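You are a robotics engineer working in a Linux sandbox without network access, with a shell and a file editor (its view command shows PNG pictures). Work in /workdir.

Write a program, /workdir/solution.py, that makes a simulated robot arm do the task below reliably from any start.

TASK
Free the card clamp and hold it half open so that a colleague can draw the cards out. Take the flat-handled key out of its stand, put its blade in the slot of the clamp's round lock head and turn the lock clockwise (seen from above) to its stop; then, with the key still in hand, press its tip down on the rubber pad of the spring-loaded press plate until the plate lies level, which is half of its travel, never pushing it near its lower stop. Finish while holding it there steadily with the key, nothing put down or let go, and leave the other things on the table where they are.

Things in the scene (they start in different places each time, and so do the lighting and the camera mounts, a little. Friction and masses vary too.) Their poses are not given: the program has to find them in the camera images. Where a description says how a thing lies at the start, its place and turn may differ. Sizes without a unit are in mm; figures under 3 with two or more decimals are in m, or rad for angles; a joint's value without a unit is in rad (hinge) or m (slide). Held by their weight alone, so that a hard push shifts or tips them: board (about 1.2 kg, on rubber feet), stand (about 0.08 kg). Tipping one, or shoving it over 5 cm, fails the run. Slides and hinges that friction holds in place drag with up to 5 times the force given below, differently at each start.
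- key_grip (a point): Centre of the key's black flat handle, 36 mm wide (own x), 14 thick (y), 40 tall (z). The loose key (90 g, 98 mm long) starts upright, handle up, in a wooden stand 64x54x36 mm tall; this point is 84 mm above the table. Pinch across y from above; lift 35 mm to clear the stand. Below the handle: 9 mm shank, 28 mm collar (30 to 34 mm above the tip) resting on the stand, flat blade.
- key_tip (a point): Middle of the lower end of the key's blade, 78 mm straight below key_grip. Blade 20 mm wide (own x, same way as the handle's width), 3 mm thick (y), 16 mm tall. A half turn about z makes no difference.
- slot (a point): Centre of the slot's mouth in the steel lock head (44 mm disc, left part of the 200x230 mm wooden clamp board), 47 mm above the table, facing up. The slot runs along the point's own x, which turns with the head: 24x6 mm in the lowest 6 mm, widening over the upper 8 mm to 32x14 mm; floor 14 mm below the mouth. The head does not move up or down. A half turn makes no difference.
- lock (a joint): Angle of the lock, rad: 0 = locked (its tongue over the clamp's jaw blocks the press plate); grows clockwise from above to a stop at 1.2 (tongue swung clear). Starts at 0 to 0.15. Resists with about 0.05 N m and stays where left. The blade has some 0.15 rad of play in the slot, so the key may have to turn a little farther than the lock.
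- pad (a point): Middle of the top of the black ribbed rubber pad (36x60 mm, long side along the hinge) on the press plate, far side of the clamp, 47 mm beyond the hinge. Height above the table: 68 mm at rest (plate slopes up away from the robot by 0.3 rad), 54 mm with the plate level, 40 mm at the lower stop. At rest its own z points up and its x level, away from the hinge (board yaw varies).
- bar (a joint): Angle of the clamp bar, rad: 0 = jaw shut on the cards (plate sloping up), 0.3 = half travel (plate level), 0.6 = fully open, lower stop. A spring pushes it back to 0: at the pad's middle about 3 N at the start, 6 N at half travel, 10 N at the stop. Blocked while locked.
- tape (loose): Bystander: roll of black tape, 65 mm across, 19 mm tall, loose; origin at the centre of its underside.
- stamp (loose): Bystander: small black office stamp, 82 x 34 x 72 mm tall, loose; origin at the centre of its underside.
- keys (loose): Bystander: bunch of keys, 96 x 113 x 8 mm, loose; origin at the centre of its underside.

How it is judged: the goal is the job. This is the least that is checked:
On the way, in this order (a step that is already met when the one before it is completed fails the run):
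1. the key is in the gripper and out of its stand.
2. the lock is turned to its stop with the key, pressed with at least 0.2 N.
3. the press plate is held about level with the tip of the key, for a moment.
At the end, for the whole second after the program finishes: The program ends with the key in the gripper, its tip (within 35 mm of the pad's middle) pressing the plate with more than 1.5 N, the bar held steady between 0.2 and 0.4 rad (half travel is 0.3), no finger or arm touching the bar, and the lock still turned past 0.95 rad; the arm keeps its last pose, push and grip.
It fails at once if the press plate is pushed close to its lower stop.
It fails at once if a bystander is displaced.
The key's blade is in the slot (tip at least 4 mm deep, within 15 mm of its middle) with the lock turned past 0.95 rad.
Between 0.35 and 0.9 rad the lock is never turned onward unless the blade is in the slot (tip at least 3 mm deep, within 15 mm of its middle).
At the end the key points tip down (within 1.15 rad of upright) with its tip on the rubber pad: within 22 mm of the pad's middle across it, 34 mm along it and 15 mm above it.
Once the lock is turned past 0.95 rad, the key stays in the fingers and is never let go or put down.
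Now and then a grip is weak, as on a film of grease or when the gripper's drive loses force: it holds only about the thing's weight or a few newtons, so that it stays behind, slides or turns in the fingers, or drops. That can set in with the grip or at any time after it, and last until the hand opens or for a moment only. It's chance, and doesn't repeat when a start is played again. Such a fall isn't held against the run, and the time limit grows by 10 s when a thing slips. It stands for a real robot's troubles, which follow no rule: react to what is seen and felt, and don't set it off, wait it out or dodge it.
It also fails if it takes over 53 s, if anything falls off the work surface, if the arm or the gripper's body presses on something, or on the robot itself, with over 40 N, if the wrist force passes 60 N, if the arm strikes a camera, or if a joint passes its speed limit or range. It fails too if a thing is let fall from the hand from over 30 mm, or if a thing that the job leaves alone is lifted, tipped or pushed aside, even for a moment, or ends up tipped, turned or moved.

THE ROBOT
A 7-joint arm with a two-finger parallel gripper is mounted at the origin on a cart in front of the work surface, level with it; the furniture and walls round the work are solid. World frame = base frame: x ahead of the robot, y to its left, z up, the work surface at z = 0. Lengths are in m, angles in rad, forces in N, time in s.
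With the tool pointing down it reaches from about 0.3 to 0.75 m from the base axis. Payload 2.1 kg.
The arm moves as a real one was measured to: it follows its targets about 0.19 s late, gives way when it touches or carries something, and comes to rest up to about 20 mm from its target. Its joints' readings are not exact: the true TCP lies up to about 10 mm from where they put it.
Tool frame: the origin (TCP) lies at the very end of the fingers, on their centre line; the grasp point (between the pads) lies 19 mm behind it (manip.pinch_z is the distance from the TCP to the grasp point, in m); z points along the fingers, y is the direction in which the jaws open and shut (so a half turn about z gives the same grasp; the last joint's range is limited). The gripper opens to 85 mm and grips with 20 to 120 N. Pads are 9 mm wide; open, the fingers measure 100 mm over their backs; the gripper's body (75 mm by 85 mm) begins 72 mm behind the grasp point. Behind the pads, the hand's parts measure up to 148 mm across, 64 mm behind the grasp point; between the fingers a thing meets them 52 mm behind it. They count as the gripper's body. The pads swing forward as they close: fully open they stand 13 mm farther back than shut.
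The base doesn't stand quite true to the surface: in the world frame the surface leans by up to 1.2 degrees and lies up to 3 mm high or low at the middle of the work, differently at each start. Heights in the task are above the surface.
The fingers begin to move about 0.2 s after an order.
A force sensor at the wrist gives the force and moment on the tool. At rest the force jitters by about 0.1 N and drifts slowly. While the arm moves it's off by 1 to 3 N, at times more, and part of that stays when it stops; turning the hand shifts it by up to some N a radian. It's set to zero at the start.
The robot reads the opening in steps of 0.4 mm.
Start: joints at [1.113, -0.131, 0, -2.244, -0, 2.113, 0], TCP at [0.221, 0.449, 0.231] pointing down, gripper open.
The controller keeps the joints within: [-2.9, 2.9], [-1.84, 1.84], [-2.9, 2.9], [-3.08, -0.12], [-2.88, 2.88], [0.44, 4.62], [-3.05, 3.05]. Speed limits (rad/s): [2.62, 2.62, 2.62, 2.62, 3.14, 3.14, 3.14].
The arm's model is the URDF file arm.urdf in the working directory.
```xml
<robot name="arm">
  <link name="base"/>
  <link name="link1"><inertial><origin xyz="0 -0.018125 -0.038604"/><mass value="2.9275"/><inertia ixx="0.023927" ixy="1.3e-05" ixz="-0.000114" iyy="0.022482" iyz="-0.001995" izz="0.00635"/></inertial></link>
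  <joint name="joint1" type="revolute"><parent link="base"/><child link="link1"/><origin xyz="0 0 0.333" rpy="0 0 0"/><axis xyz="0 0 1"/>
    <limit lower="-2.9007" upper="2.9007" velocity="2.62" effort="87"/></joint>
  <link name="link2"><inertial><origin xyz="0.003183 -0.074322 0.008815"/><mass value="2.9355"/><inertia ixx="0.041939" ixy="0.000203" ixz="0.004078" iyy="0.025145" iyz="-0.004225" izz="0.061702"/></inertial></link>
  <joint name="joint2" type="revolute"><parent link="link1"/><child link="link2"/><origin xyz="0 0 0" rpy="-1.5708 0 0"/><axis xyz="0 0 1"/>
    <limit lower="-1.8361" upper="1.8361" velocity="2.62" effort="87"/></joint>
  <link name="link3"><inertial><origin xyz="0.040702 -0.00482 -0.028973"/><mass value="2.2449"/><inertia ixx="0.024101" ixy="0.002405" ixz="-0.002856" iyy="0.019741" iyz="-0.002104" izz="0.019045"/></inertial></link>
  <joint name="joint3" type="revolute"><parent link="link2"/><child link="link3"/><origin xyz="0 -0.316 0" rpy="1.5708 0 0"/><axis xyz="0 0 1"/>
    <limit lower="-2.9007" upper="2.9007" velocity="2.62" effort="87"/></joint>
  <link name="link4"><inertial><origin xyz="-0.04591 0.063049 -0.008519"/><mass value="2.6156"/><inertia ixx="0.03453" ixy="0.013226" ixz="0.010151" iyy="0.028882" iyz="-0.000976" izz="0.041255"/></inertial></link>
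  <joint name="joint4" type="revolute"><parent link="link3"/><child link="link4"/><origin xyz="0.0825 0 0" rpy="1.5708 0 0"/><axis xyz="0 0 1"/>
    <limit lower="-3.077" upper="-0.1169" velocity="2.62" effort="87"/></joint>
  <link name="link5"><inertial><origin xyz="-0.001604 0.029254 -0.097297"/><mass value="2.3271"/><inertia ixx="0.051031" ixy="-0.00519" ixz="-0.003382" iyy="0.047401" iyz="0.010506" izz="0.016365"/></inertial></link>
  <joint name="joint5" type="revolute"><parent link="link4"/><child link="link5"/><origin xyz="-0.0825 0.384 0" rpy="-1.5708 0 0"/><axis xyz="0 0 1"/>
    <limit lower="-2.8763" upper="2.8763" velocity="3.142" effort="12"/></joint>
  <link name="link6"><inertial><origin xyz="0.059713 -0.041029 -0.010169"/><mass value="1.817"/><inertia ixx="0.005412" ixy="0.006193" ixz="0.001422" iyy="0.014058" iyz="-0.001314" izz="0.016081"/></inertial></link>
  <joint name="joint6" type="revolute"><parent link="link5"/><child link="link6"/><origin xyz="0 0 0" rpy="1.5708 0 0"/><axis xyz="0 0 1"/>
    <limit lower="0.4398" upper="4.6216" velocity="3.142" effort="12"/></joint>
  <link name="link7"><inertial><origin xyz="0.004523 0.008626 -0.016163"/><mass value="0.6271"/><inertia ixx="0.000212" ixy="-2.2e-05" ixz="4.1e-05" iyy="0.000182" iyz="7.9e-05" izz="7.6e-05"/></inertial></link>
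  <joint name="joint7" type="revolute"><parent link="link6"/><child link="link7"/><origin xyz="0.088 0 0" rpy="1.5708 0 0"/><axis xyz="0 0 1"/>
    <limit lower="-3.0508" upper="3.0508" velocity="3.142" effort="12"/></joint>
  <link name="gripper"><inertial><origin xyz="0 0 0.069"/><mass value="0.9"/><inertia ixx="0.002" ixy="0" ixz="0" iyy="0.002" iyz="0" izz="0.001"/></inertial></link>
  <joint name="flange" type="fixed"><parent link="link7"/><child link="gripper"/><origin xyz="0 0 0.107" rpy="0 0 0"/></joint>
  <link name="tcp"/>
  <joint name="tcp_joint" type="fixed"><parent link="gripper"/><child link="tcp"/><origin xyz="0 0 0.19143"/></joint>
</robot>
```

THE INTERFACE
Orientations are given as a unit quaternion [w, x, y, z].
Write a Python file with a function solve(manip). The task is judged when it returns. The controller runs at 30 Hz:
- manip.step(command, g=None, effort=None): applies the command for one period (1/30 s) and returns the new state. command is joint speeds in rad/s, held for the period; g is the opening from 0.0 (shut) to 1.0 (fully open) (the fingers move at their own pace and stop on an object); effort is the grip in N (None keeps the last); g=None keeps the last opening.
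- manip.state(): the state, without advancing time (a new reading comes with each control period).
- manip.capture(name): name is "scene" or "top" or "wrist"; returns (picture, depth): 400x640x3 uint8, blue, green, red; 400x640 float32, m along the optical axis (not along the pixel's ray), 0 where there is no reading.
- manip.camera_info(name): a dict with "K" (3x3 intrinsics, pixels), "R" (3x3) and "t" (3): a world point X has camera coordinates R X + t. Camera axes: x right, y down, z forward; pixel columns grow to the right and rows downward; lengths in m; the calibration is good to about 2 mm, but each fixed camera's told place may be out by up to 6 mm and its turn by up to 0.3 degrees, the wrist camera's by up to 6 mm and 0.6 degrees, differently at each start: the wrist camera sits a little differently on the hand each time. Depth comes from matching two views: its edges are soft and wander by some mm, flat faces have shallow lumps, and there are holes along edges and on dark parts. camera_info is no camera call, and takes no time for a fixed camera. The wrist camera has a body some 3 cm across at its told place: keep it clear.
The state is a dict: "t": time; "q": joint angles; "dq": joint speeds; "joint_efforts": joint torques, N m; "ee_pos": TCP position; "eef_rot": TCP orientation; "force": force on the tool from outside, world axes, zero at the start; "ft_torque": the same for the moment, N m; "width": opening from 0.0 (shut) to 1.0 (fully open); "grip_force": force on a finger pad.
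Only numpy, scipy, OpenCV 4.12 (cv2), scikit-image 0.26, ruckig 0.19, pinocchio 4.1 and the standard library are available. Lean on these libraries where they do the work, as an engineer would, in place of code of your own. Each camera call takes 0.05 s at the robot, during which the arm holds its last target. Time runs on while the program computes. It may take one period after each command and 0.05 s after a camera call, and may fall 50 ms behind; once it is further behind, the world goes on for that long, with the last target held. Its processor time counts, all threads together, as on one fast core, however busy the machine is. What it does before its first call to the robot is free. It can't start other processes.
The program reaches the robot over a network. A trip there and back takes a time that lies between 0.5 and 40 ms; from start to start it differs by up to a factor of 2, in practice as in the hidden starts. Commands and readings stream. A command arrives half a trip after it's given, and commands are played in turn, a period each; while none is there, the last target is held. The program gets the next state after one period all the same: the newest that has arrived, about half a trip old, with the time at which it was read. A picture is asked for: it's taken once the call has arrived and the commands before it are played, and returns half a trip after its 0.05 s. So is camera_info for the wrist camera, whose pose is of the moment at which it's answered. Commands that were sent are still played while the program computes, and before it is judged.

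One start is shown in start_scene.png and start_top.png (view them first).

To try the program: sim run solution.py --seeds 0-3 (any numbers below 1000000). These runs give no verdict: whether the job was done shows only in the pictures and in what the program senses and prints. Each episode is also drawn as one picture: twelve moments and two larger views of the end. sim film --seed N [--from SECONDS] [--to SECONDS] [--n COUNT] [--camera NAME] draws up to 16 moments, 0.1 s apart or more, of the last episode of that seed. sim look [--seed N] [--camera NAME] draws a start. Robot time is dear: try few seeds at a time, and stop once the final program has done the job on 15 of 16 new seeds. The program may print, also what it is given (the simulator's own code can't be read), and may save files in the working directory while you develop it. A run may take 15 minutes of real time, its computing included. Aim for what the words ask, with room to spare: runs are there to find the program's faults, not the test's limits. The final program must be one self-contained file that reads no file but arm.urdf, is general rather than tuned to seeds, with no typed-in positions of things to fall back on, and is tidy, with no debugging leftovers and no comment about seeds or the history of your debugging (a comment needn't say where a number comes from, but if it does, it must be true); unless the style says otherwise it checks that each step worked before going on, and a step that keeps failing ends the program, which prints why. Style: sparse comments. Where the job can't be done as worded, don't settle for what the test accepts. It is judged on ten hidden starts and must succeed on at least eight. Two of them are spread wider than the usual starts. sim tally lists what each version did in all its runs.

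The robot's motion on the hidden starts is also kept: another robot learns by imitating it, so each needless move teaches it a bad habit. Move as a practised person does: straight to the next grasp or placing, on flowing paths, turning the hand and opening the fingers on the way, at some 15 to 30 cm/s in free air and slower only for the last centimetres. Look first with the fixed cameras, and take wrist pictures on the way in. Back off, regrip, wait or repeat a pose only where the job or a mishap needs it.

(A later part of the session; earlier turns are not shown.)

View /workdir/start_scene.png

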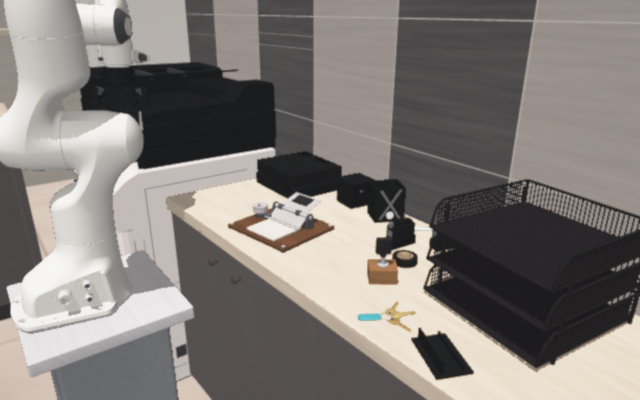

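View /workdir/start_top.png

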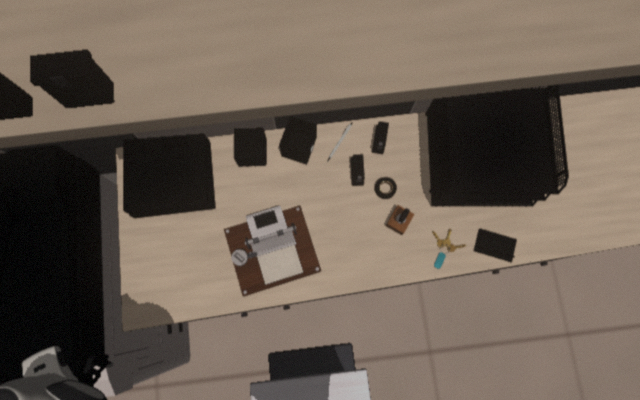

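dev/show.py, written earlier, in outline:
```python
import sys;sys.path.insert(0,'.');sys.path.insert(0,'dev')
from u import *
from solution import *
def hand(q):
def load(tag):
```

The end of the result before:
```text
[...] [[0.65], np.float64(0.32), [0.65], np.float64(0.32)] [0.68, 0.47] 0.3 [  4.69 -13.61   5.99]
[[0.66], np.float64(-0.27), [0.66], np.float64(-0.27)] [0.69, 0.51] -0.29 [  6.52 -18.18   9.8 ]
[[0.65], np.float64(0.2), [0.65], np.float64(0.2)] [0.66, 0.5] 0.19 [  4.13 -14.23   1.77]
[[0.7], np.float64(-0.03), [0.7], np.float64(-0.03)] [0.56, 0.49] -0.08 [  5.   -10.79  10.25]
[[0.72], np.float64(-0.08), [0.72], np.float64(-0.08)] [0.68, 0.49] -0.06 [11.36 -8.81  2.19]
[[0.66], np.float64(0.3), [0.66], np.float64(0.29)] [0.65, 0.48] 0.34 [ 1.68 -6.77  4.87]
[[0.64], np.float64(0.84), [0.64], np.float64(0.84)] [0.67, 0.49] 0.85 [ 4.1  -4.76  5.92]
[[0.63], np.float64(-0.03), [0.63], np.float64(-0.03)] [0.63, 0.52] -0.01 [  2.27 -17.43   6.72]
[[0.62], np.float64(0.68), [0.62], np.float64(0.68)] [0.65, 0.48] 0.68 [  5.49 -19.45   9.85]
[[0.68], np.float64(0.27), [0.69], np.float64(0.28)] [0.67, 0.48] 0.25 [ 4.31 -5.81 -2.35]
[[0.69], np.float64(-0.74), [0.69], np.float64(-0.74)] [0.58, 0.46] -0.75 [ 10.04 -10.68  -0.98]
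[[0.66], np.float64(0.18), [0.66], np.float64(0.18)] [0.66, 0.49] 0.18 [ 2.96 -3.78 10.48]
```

```bash
cd /workdir; sim run solution.py --seeds 100-107 | grep -v "printed\|drawn"
```

```text
seed 100: ran (14.76 s)
  peaks (forces smoothed over 0.04 s; joint_speed as a share of its limit): {'wrist_N': 8.06, 'joint_speed': 0.44}
      5.3 s: key taken
      8.1 s: blade 14 mm deep
     10.1 s: key turned by 1.37 rad
     11.9 s: lock seen turned by 1.10 rad
     13.5 s: plate +0.015 rad from level, pressed with 6.3 N
seed 101: ran (15.28 s)
  peaks (forces smoothed over 0.04 s; joint_speed as a share of its limit): {'wrist_N': 7.57, 'joint_speed': 0.42}
      5.6 s: key taken
      8.6 s: blade 14 mm deep
     10.6 s: key turned by 1.38 rad
     12.4 s: lock seen turned by 1.05 rad
     14.0 s: plate +0.015 rad from level, pressed with 5.8 N
seed 102: ran (15.37 s)
  peaks (forces smoothed over 0.04 s; joint_speed as a share of its limit): {'wrist_N': 7.51, 'joint_speed': 0.42}
      5.4 s: key taken
      8.7 s: blade 13 mm deep
     10.7 s: key turned by 1.37 rad
     12.5 s: lock seen turned by 1.09 rad
     14.1 s: plate +0.009 rad from level, pressed with 5.8 N
seed 103: ran (15.03 s)
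  peaks (forces smoothed over 0.04 s; joint_speed as a share of its limit): {'wrist_N': 8.06, 'joint_speed': 0.42}
      5.2 s: key taken
      8.1 s: blade 14 mm deep
     10.3 s: key turned by 1.47 rad
     12.2 s: lock seen turned by 1.17 rad
     13.7 s: plate +0.014 rad from level, pressed with 6.2 N
seed 104: ran (14.12 s)
  peaks (forces smoothed over 0.04 s; joint_speed as a share of its limit): {'wrist_N': 7.3, 'joint_speed': 0.43}
      5.1 s: key taken
      7.6 s: blade 14 mm deep
      9.5 s: key turned by 1.32 rad
     11.2 s: lock seen turned by 1.04 rad
     12.8 s: plate +0.000 rad from level, pressed with 5.9 N
seed 105: ran (14.57 s)
  peaks (forces smoothed over 0.04 s; joint_speed as a share of its limit): {'wrist_N': 7.07, 'joint_speed': 0.43}
      5.1 s: key taken
      7.7 s: blade 14 mm deep
      9.8 s: key turned by 1.43 rad
     11.7 s: lock seen turned by 1.18 rad
     13.3 s: plate +0.014 rad from level, pressed with 6.3 N
seed 106: ran (14.86 s)
  peaks (forces smoothed over 0.04 s; joint_speed as a share of its limit): {'wrist_N': 6.91, 'joint_speed': 0.42}
      5.3 s: key taken
      8.0 s: blade 14 mm deep
     10.1 s: key turned by 1.44 rad
     12.0 s: lock seen turned by 1.20 rad
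     13.6 s: plate +0.018 rad from level, pressed with 6.4 N
seed 107: ran (14.46 s)
  peaks (forces smoothed over 0.04 s; joint_speed as a share of its limit): {'wrist_N': 6.9, 'joint_speed': 0.43}
      5.1 s: key taken
      7.8 s: blade 15 mm deep
      9.8 s: key turned by 1.36 rad
     11.6 s: lock seen turned by 1.08 rad
     13.2 s: plate +0.016 rad from level, pressed with 6.1 N
8 run
```

```bash
cd /workdir; sim run solution.py --seeds 108-115 | grep -v "printed\|drawn"; python - <<'E'
import cv2,glob,numpy as np
F=[sorted(glob.glob(f'pics/film_*_{s}.png'))[-1] for s in range(100,116)]
I=[cv2.imread(f) for f in F];print(F[0],I[0].shape)
W=[cv2.resize(i[675:,:600][20:330,130:470],None,fx=.7,fy=.7,interpolation=cv2.INTER_AREA) for i in I]
T=[cv2.resize(i[675:,600:][90:330,90:520],(430,240))[:217,:] for i in I]
T=[cv2.resize(t,(400,217)) for t in T]
C=[np.hstack([w[:217],t]) for w,t in zip(W,T)]+[np.zeros((217,638,3),np.uint8)]*2
cv2.imwrite('m.png',np.vstack([np.hstack(C[k:k+3]) for k in range(0,18,3)]))
E
```

View /workdir/m.png

```text
seed 108: ran (14.6 s)
  peaks (forces smoothed over 0.04 s; joint_speed as a share of its limit): {'wrist_N': 7.4, 'joint_speed': 0.42}
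      5.2 s: key taken
      7.9 s: blade 14 mm deep
      9.9 s: key turned by 1.36 rad
     11.7 s: lock seen turned by 1.16 rad
     13.3 s: plate +0.005 rad from level, pressed with 6.2 N
seed 109: ran (15.42 s)
  peaks (forces smoothed over 0.04 s; joint_speed as a share of its limit): {'wrist_N': 6.66, 'joint_speed': 0.42}
      5.7 s: key taken
      9.0 s: blade 14 mm deep
     10.8 s: key turned by 1.29 rad
     12.6 s: lock seen turned by 1.08 rad
     14.1 s: plate +0.009 rad from level, pressed with 6.2 N
seed 110: ran (15.62 s)
  peaks (forces smoothed over 0.04 s; joint_speed as a share of its limit): {'wrist_N': 7.83, 'joint_speed': 0.42}
      5.5 s: key taken
      8.9 s: blade 14 mm deep
     11.0 s: key turned by 1.40 rad
     12.8 s: lock seen turned by 1.16 rad
     14.3 s: plate +0.008 rad from level, pressed with 5.8 N
seed 111: ran (14.39 s)
  peaks (forces smoothed over 0.04 s; joint_speed as a share of its limit): {'wrist_N': 6.49, 'joint_speed': 0.43}
      5.1 s: key taken
      7.9 s: blade 14 mm deep
      9.7 s: key turned by 1.28 rad
     11.5 s: lock seen turned by 1.10 rad
     13.1 s: plate +0.025 rad from level, pressed with 6.7 N
seed 112: ran (14.6 s)
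  peaks (forces smoothed over 0.04 s; joint_speed as a share of its limit): {'wrist_N': 7.55, 'joint_speed': 0.42}
      5.2 s: key taken
      7.8 s: blade 14 mm deep
      9.9 s: key turned by 1.43 rad
     11.7 s: lock seen turned by 1.18 rad
     13.3 s: plate +0.014 rad from level, pressed with 6.2 N
seed 113: ran (15.73 s)
  peaks (forces smoothed over 0.04 s; joint_speed as a share of its limit): {'wrist_N': 7.39, 'joint_speed': 0.43}
      5.5 s: key taken
      9.0 s: blade 15 mm deep
     11.0 s: key turned by 1.39 rad
     12.8 s: lock seen turned by 1.16 rad
     14.4 s: plate +0.012 rad from level, pressed with 6.1 N
seed 114: ran (14.42 s)
  peaks (forces smoothed over 0.04 s; joint_speed as a share of its limit): {'wrist_N': 7.06, 'joint_speed': 0.43}
      5.1 s: key taken
      7.6 s: blade 14 mm deep
      9.7 s: key turned by 1.42 rad
     11.5 s: lock seen turned by 1.19 rad
     13.1 s: plate +0.014 rad from level, pressed with 6.0 N
seed 115: ran (14.36 s)
  peaks (forces smoothed over 0.04 s; joint_speed as a share of its limit): {'wrist_N': 7.59, 'joint_speed': 0.44}
      5.1 s: key taken
      7.8 s: blade 14 mm deep
      9.7 s: key turned by 1.32 rad
     11.5 s: lock seen turned by 1.04 rad
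     13.1 s: plate -0.000 rad from level, pressed with 6.4 N
8 run
pics/film_37_100.png (1125, 1200, 3)
```

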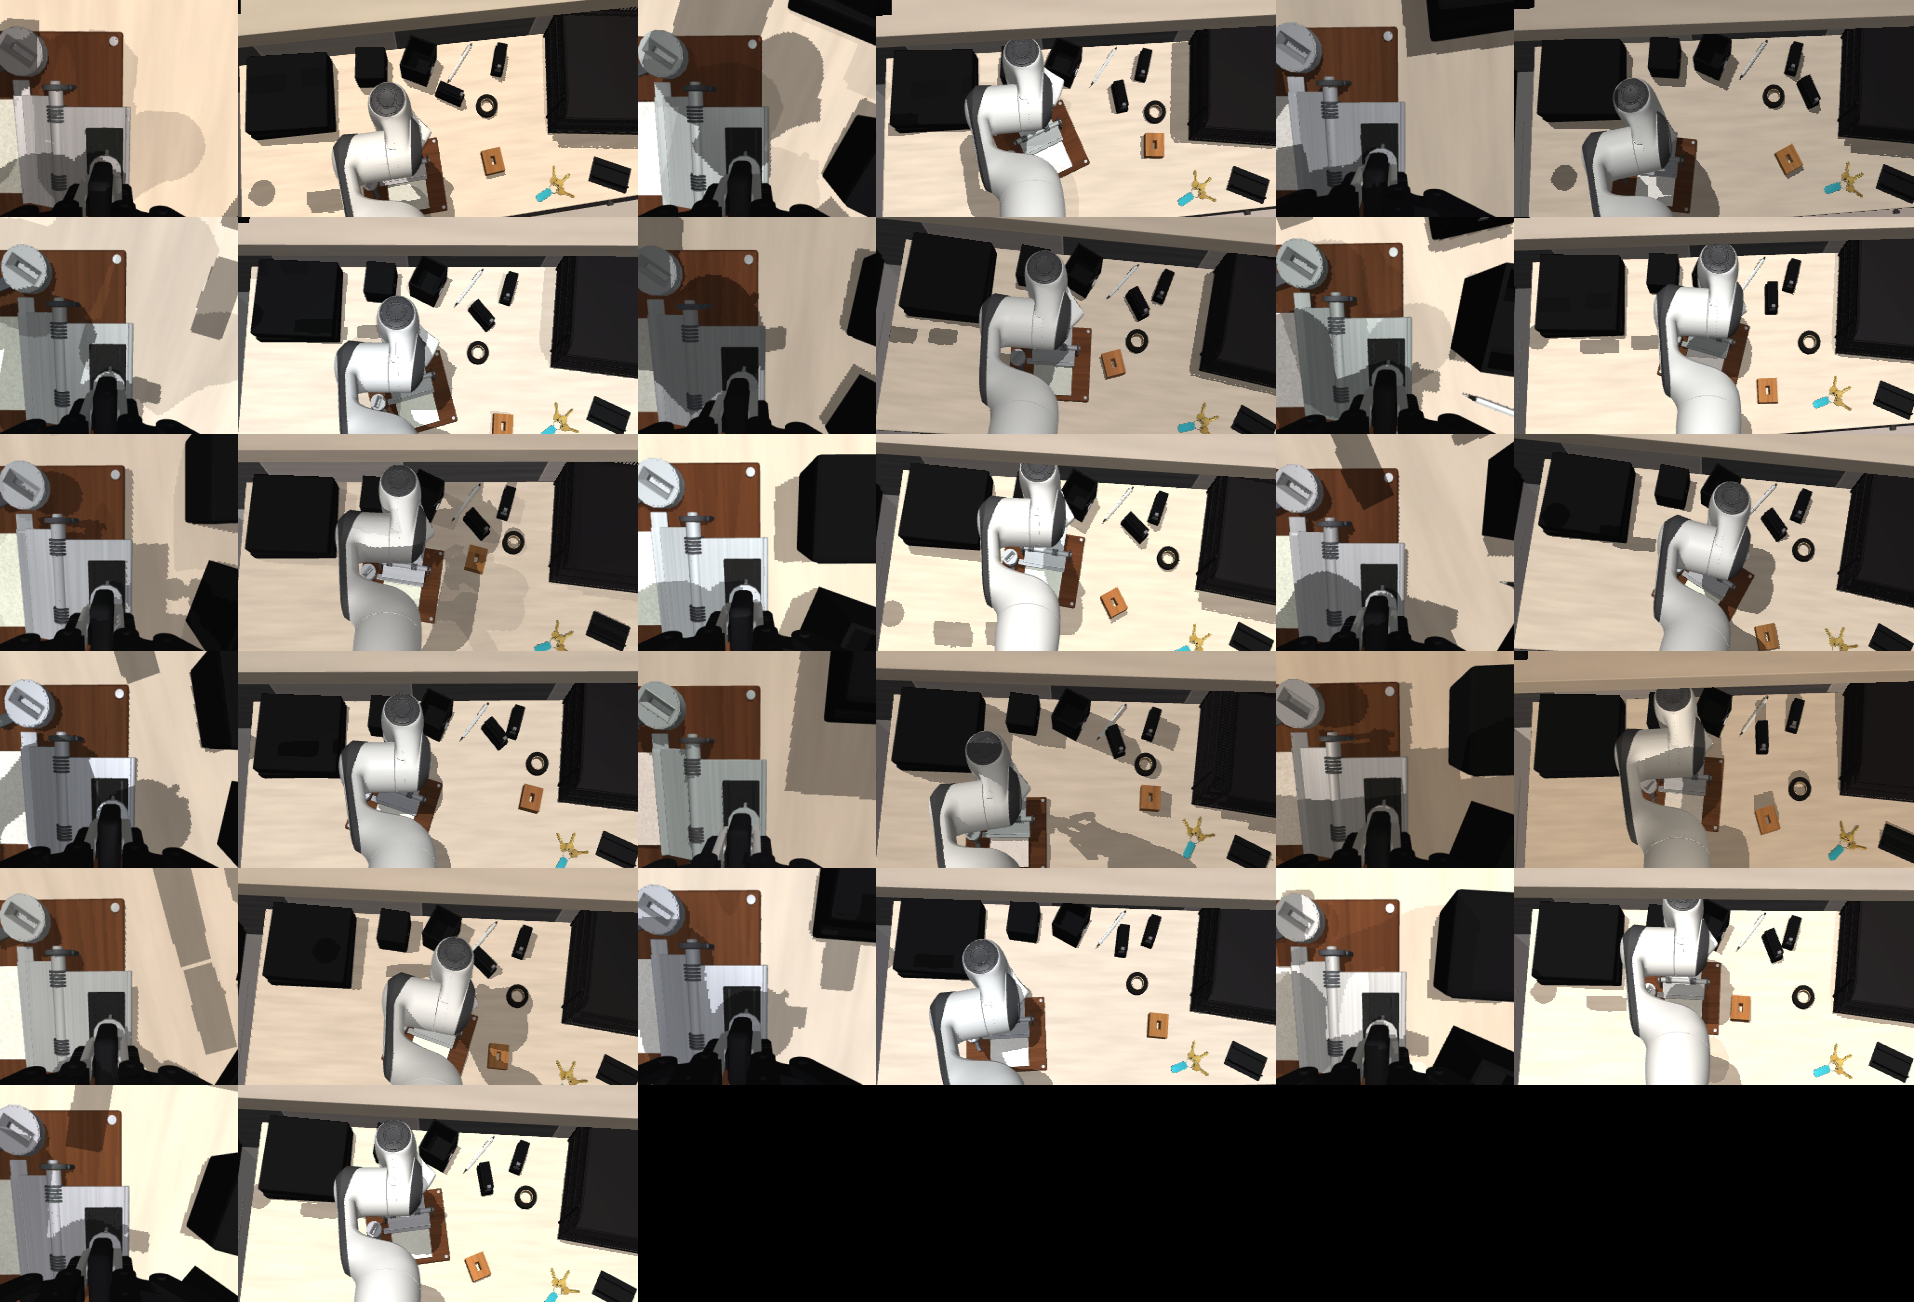

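```bash
cd /workdir; echo "draw_key+take_key 0.1 99 14.2" > dev/fault.txt; sim run dev/rec.py --seeds 116; echo "turn_lock 0.3 99 14.2" > dev/fault.txt; sim run dev/rec.py --seeds 117; : > dev/fault.txt; sim tally | tail -8; grep -n "print(\|seed" solution.py; wc -l solution.py
```

```text
seed 116: ran (17.17 s)
  peaks (forces smoothed over 0.04 s; joint_speed as a share of its limit): {'wrist_N': 7.76, 'joint_speed': 0.43}
  printed:
      5.3 s: the grip is weak, gripping again
      7.2 s: key taken
     10.6 s: blade 15 mm deep
     12.5 s: key turned by 1.34 rad
     14.3 s: lock seen turned by 1.06 rad
     15.9 s: plate +0.009 rad from level, pressed with 6.2 N
    tag 75136 weak [] [] 0
seed 116 drawn, picture: /workdir/pics/film_46_116.png
1 run
seed 117: ran (16.97 s)
  peaks (forces smoothed over 0.04 s; joint_speed as a share of its limit): {'wrist_N': 8.48, 'joint_speed': 0.43}
  printed:
      5.6 s: key taken
      8.8 s: blade 15 mm deep
      9.5 s: the grip is weak, gripping again
     12.3 s: key turned by 1.53 rad
     14.1 s: lock seen turned by 1.16 rad
     15.7 s: plate +0.017 rad from level, pressed with 6.2 N
    tag 87509 weak [] [] 0
seed 117 drawn, picture: /workdir/pics/film_47_117.png
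1 run
version 1, dev/p0.py: 2 runs, on seeds 1-2; peak wrist force 0 N, highest fall 0 mm, largest shift of a thing to be left alone 0 mm
version 2, dev/p1.py: 1 runs, on seeds 1; peak wrist force 1 N, highest fall 0 mm, largest shift of a thing to be left alone 0 mm
version 3, dev/rec.py: 5 runs, on seeds 1-5; peak wrist force 8 N, highest fall 0 mm, largest shift of a thing to be left alone 3 mm
version 4, dev/rec.py: 12 runs, on seeds 6-17; peak wrist force 10 N, highest fall 0 mm, largest shift of a thing to be left alone 5 mm
version 5, dev/rec.py: 11 runs, on seeds 20-23,116-117; peak wrist force 8 N, highest fall 42 mm, largest shift of a thing to be left alone 3 mm
version 6, solution.py as it stands: 16 runs, on seeds 100-115; peak wrist force 8 N, highest fall 0 mm, largest shift of a thing to be left alone 4 mm
484:        print(f"{self.arm.state['t']:5.1f} s: {text}")
727:        print(f"Stopped: {failure}.")
727 solution.py
```

```bash
cd /workdir; cat > dev/t5.py <<'E'
from show import *
import glob
np.set_printoptions(precision=1)
for p in sorted(glob.glob('data/r*.pkl')):
    d=load(p[6:11]);V=d['views'];st,y=survey_stand(V[1],wood_mask(V[1]));o=[]
    for v in V[3:6]:
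        s,yy,m=v.find(v.face(STAND_TOP,.003),stand_shape,.043,STAND_TOP,st,.035,[y])
        if m>.3:o.append((v.t,s,yy,m))
    print(p[6:11],[(round(t,1),((s-o[0][1])*1e3)[:2],round(float(yy-o[0][2]),3),round(float(m),2)) for t,s,yy,m in o[1:]])
E
python dev/t5.py; sim film --seed 106 --camera top --n 2; sim film --seed 117 --camera top --n 2
```

```text
01942 [(6.4, array([4.9, 1.8]), -0.004, 0.71)]
07301 [(4.7, array([1.3, 0. ]), -0.008, 0.53), (6.3, array([3.3, 1.1]), -0.013, 0.72)]
13031 [(5.0, array([0.9, 0.4]), -0.011, 0.54)]
13703 [(5.4, array([0.3, 0. ]), -0.013, 0.56)]
15565 [(4.7, array([0.4, 0.6]), -0.012, 0.51), (6.2, array([5.4, 1.7]), -0.003, 0.83)]
23451 [(5.0, array([1.8, 0.3]), -0.016, 0.54)]
25527 [(5.2, array([ 1.5, -0.5]), 0.007, 0.56), (6.5, array([3.9, 0.8]), 0.004, 0.82)]
29206 [(5.5, array([ 0.1, -1.6]), 0.004, 0.55)]
30455 [(5.0, array([0.4, 0.6]), -0.004, 0.56), (7.1, array([-1.9,  1.1]), -0.003, 0.57)]
34587 [(4.7, array([0.3, 0.5]), -0.002, 0.55), (6.3, array([ 3.3, -0.3]), 0.008, 0.49)]
43579 [(5.5, array([0.2, 1.5]), -0.002, 0.59)]
45053 [(5.2, array([1.9, 0. ]), -0.017, 0.57)]
45450 [(5.0, array([ 0.6, -1.7]), -0.002, 0.55)]
51328 [(4.9, array([0.2, 0.6]), -0.007, 0.54)]
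53525 [(4.6, array([ 1.6, -0.3]), -0.007, 0.55), (5.9, array([7.8, 2.1]), -0.005, 0.75)]
56402 [(4.9, array([1.9, 0.6]), -0.004, 0.57), (6.7, array([3.7, 4.1]), -0.003, 0.43)]
57548 [(5.4, array([3.6, 1.8]), -0.0, 0.56)]
61595 [(4.9, array([0.9, 1.4]), -0.006, 0.55), (6.6, array([3. , 3.6]), -0.007, 0.54)]
61792 [(4.9, array([2.3, 0.7]), -0.004, 0.55)]
75136 [(5.1, array([2.5, 0.1]), -0.011, 0.52), (6.8, array([ 3., -0.]), -0.001, 0.54)]
75838 [(5.1, array([0.6, 0.8]), -0.015, 0.56)]
77655 [(4.8, array([1.1, 1.2]), -0.014, 0.56), (5.8, array([2.4, 1. ]), -0.0, 0.82)]
87509 [(5.3, array([ 1.8, -0.5]), -0.007, 0.52)]
picture: /workdir/pics/part_0_106.png
picture: /workdir/pics/part_1_117.png
```

```bash
cd /workdir; for s in 100 103 107 110; do sim film --seed $s --camera top --n 2; done; python - <<'E'
import cv2,glob,numpy as np
o=[]
for f in sorted(glob.glob('pics/part_*')):
    i=cv2.imread(f);print(f,i.shape)
E
```

View /workdir/pics/part_0_106.png

```text
picture: /workdir/pics/part_2_100.png
picture: /workdir/pics/part_3_103.png
picture: /workdir/pics/part_4_107.png
picture: /workdir/pics/part_5_110.png
pics/part_0_106.png (450, 1200, 3)
pics/part_1_117.png (450, 1200, 3)
pics/part_2_100.png (450, 1200, 3)
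pics/part_3_103.png (450, 1200, 3)
pics/part_4_107.png (450, 1200, 3)
pics/part_5_110.png (450, 1200, 3)
```

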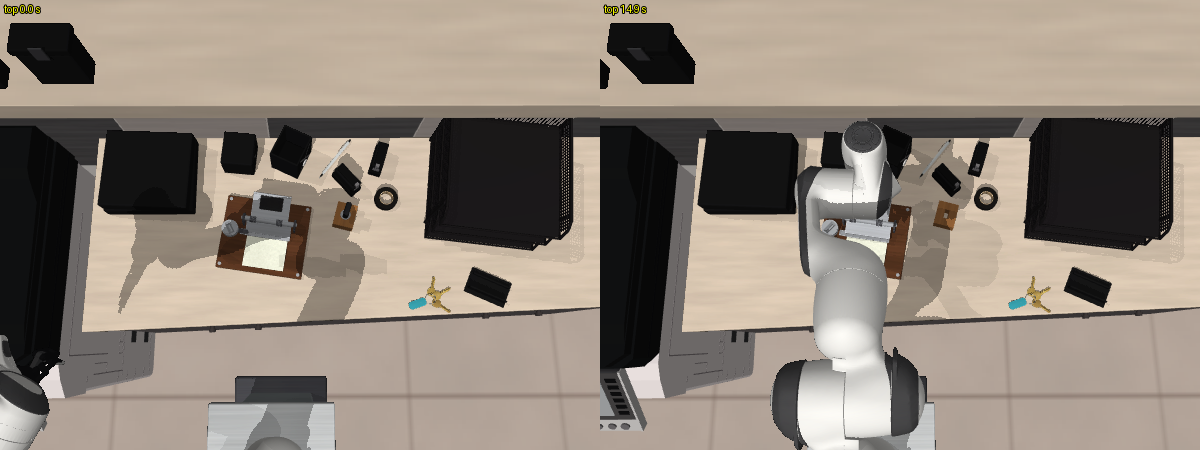

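```bash
cd /workdir; python - <<'E'
import cv2,glob,numpy as np
o=[]
for f in sorted(glob.glob('pics/part_*')):
    i=cv2.imread(f);a,b=i[130:330,200:500],i[130:330,800:1100]
    d=np.uint8(np.clip(cv2.absdiff(a,b).astype(int)*3,0,255))
    o.append(np.hstack([a,d]))
cv2.imwrite('m.png',cv2.resize(np.vstack([np.hstack(o[k:k+2]) for k in (0,2,4)]),None,fx=1.6,fy=1.6,interpolation=cv2.INTER_NEAREST))
E
```

View /workdir/m.png

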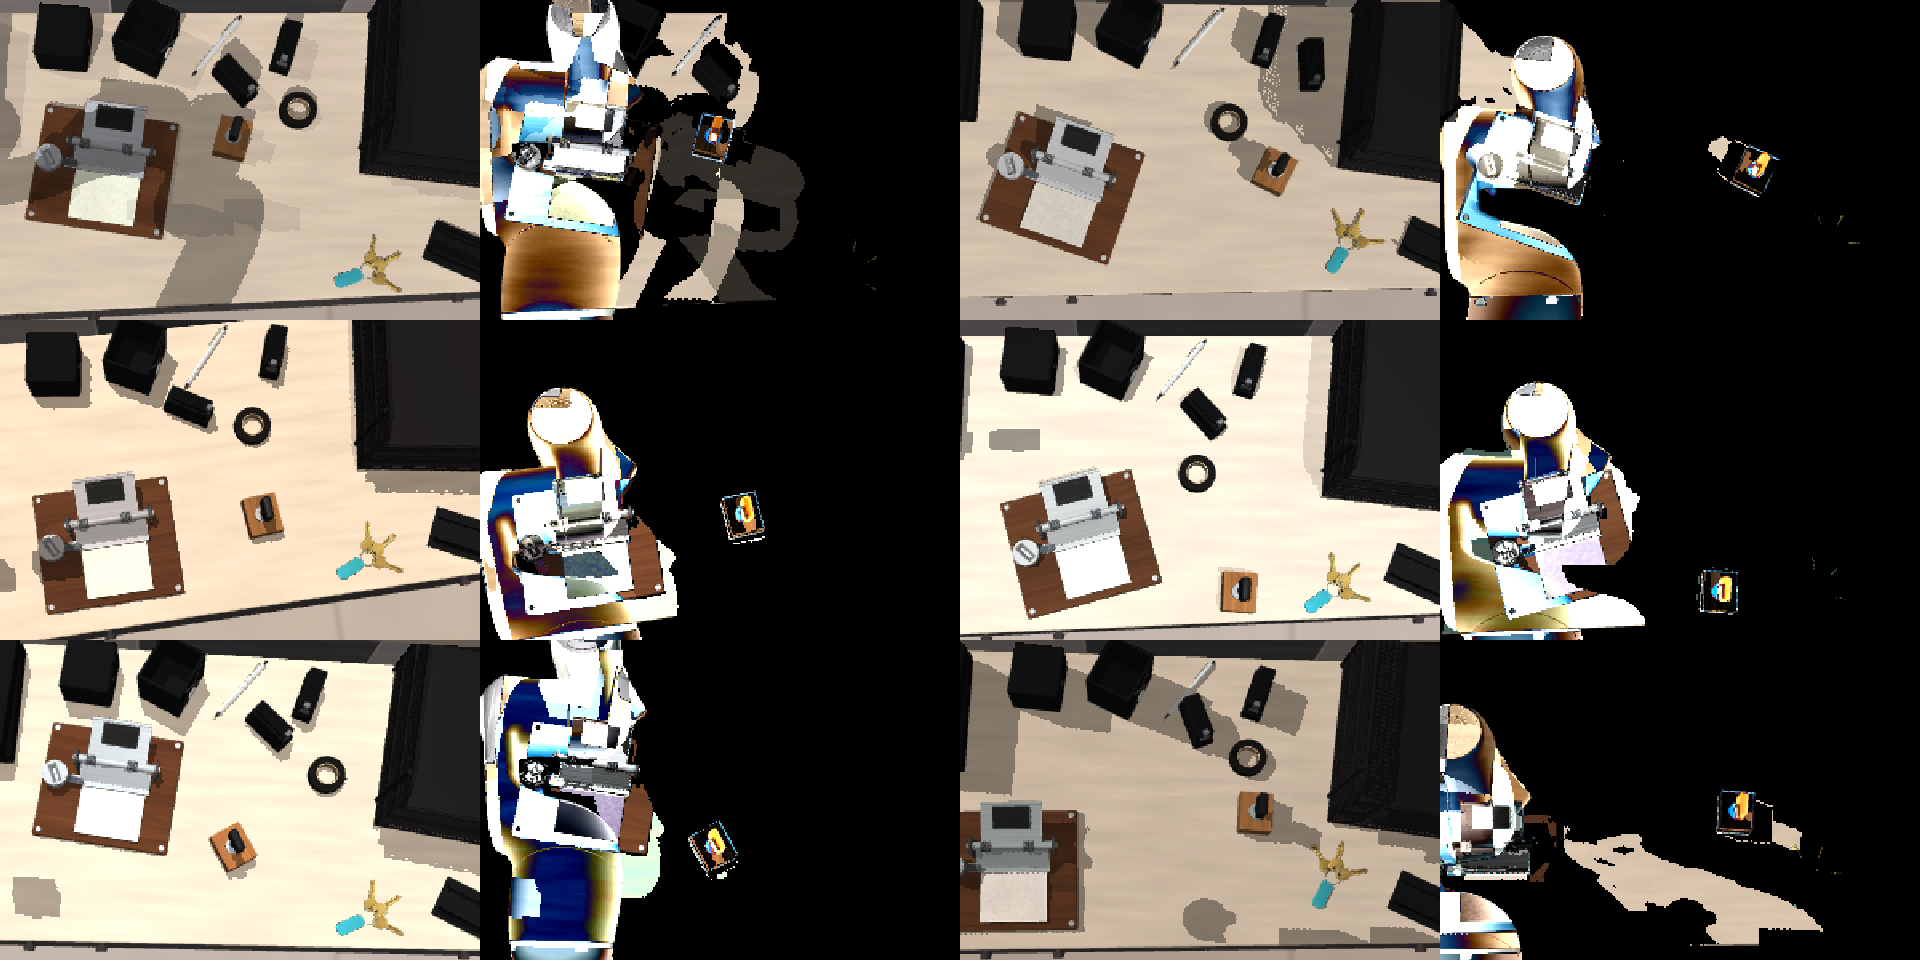

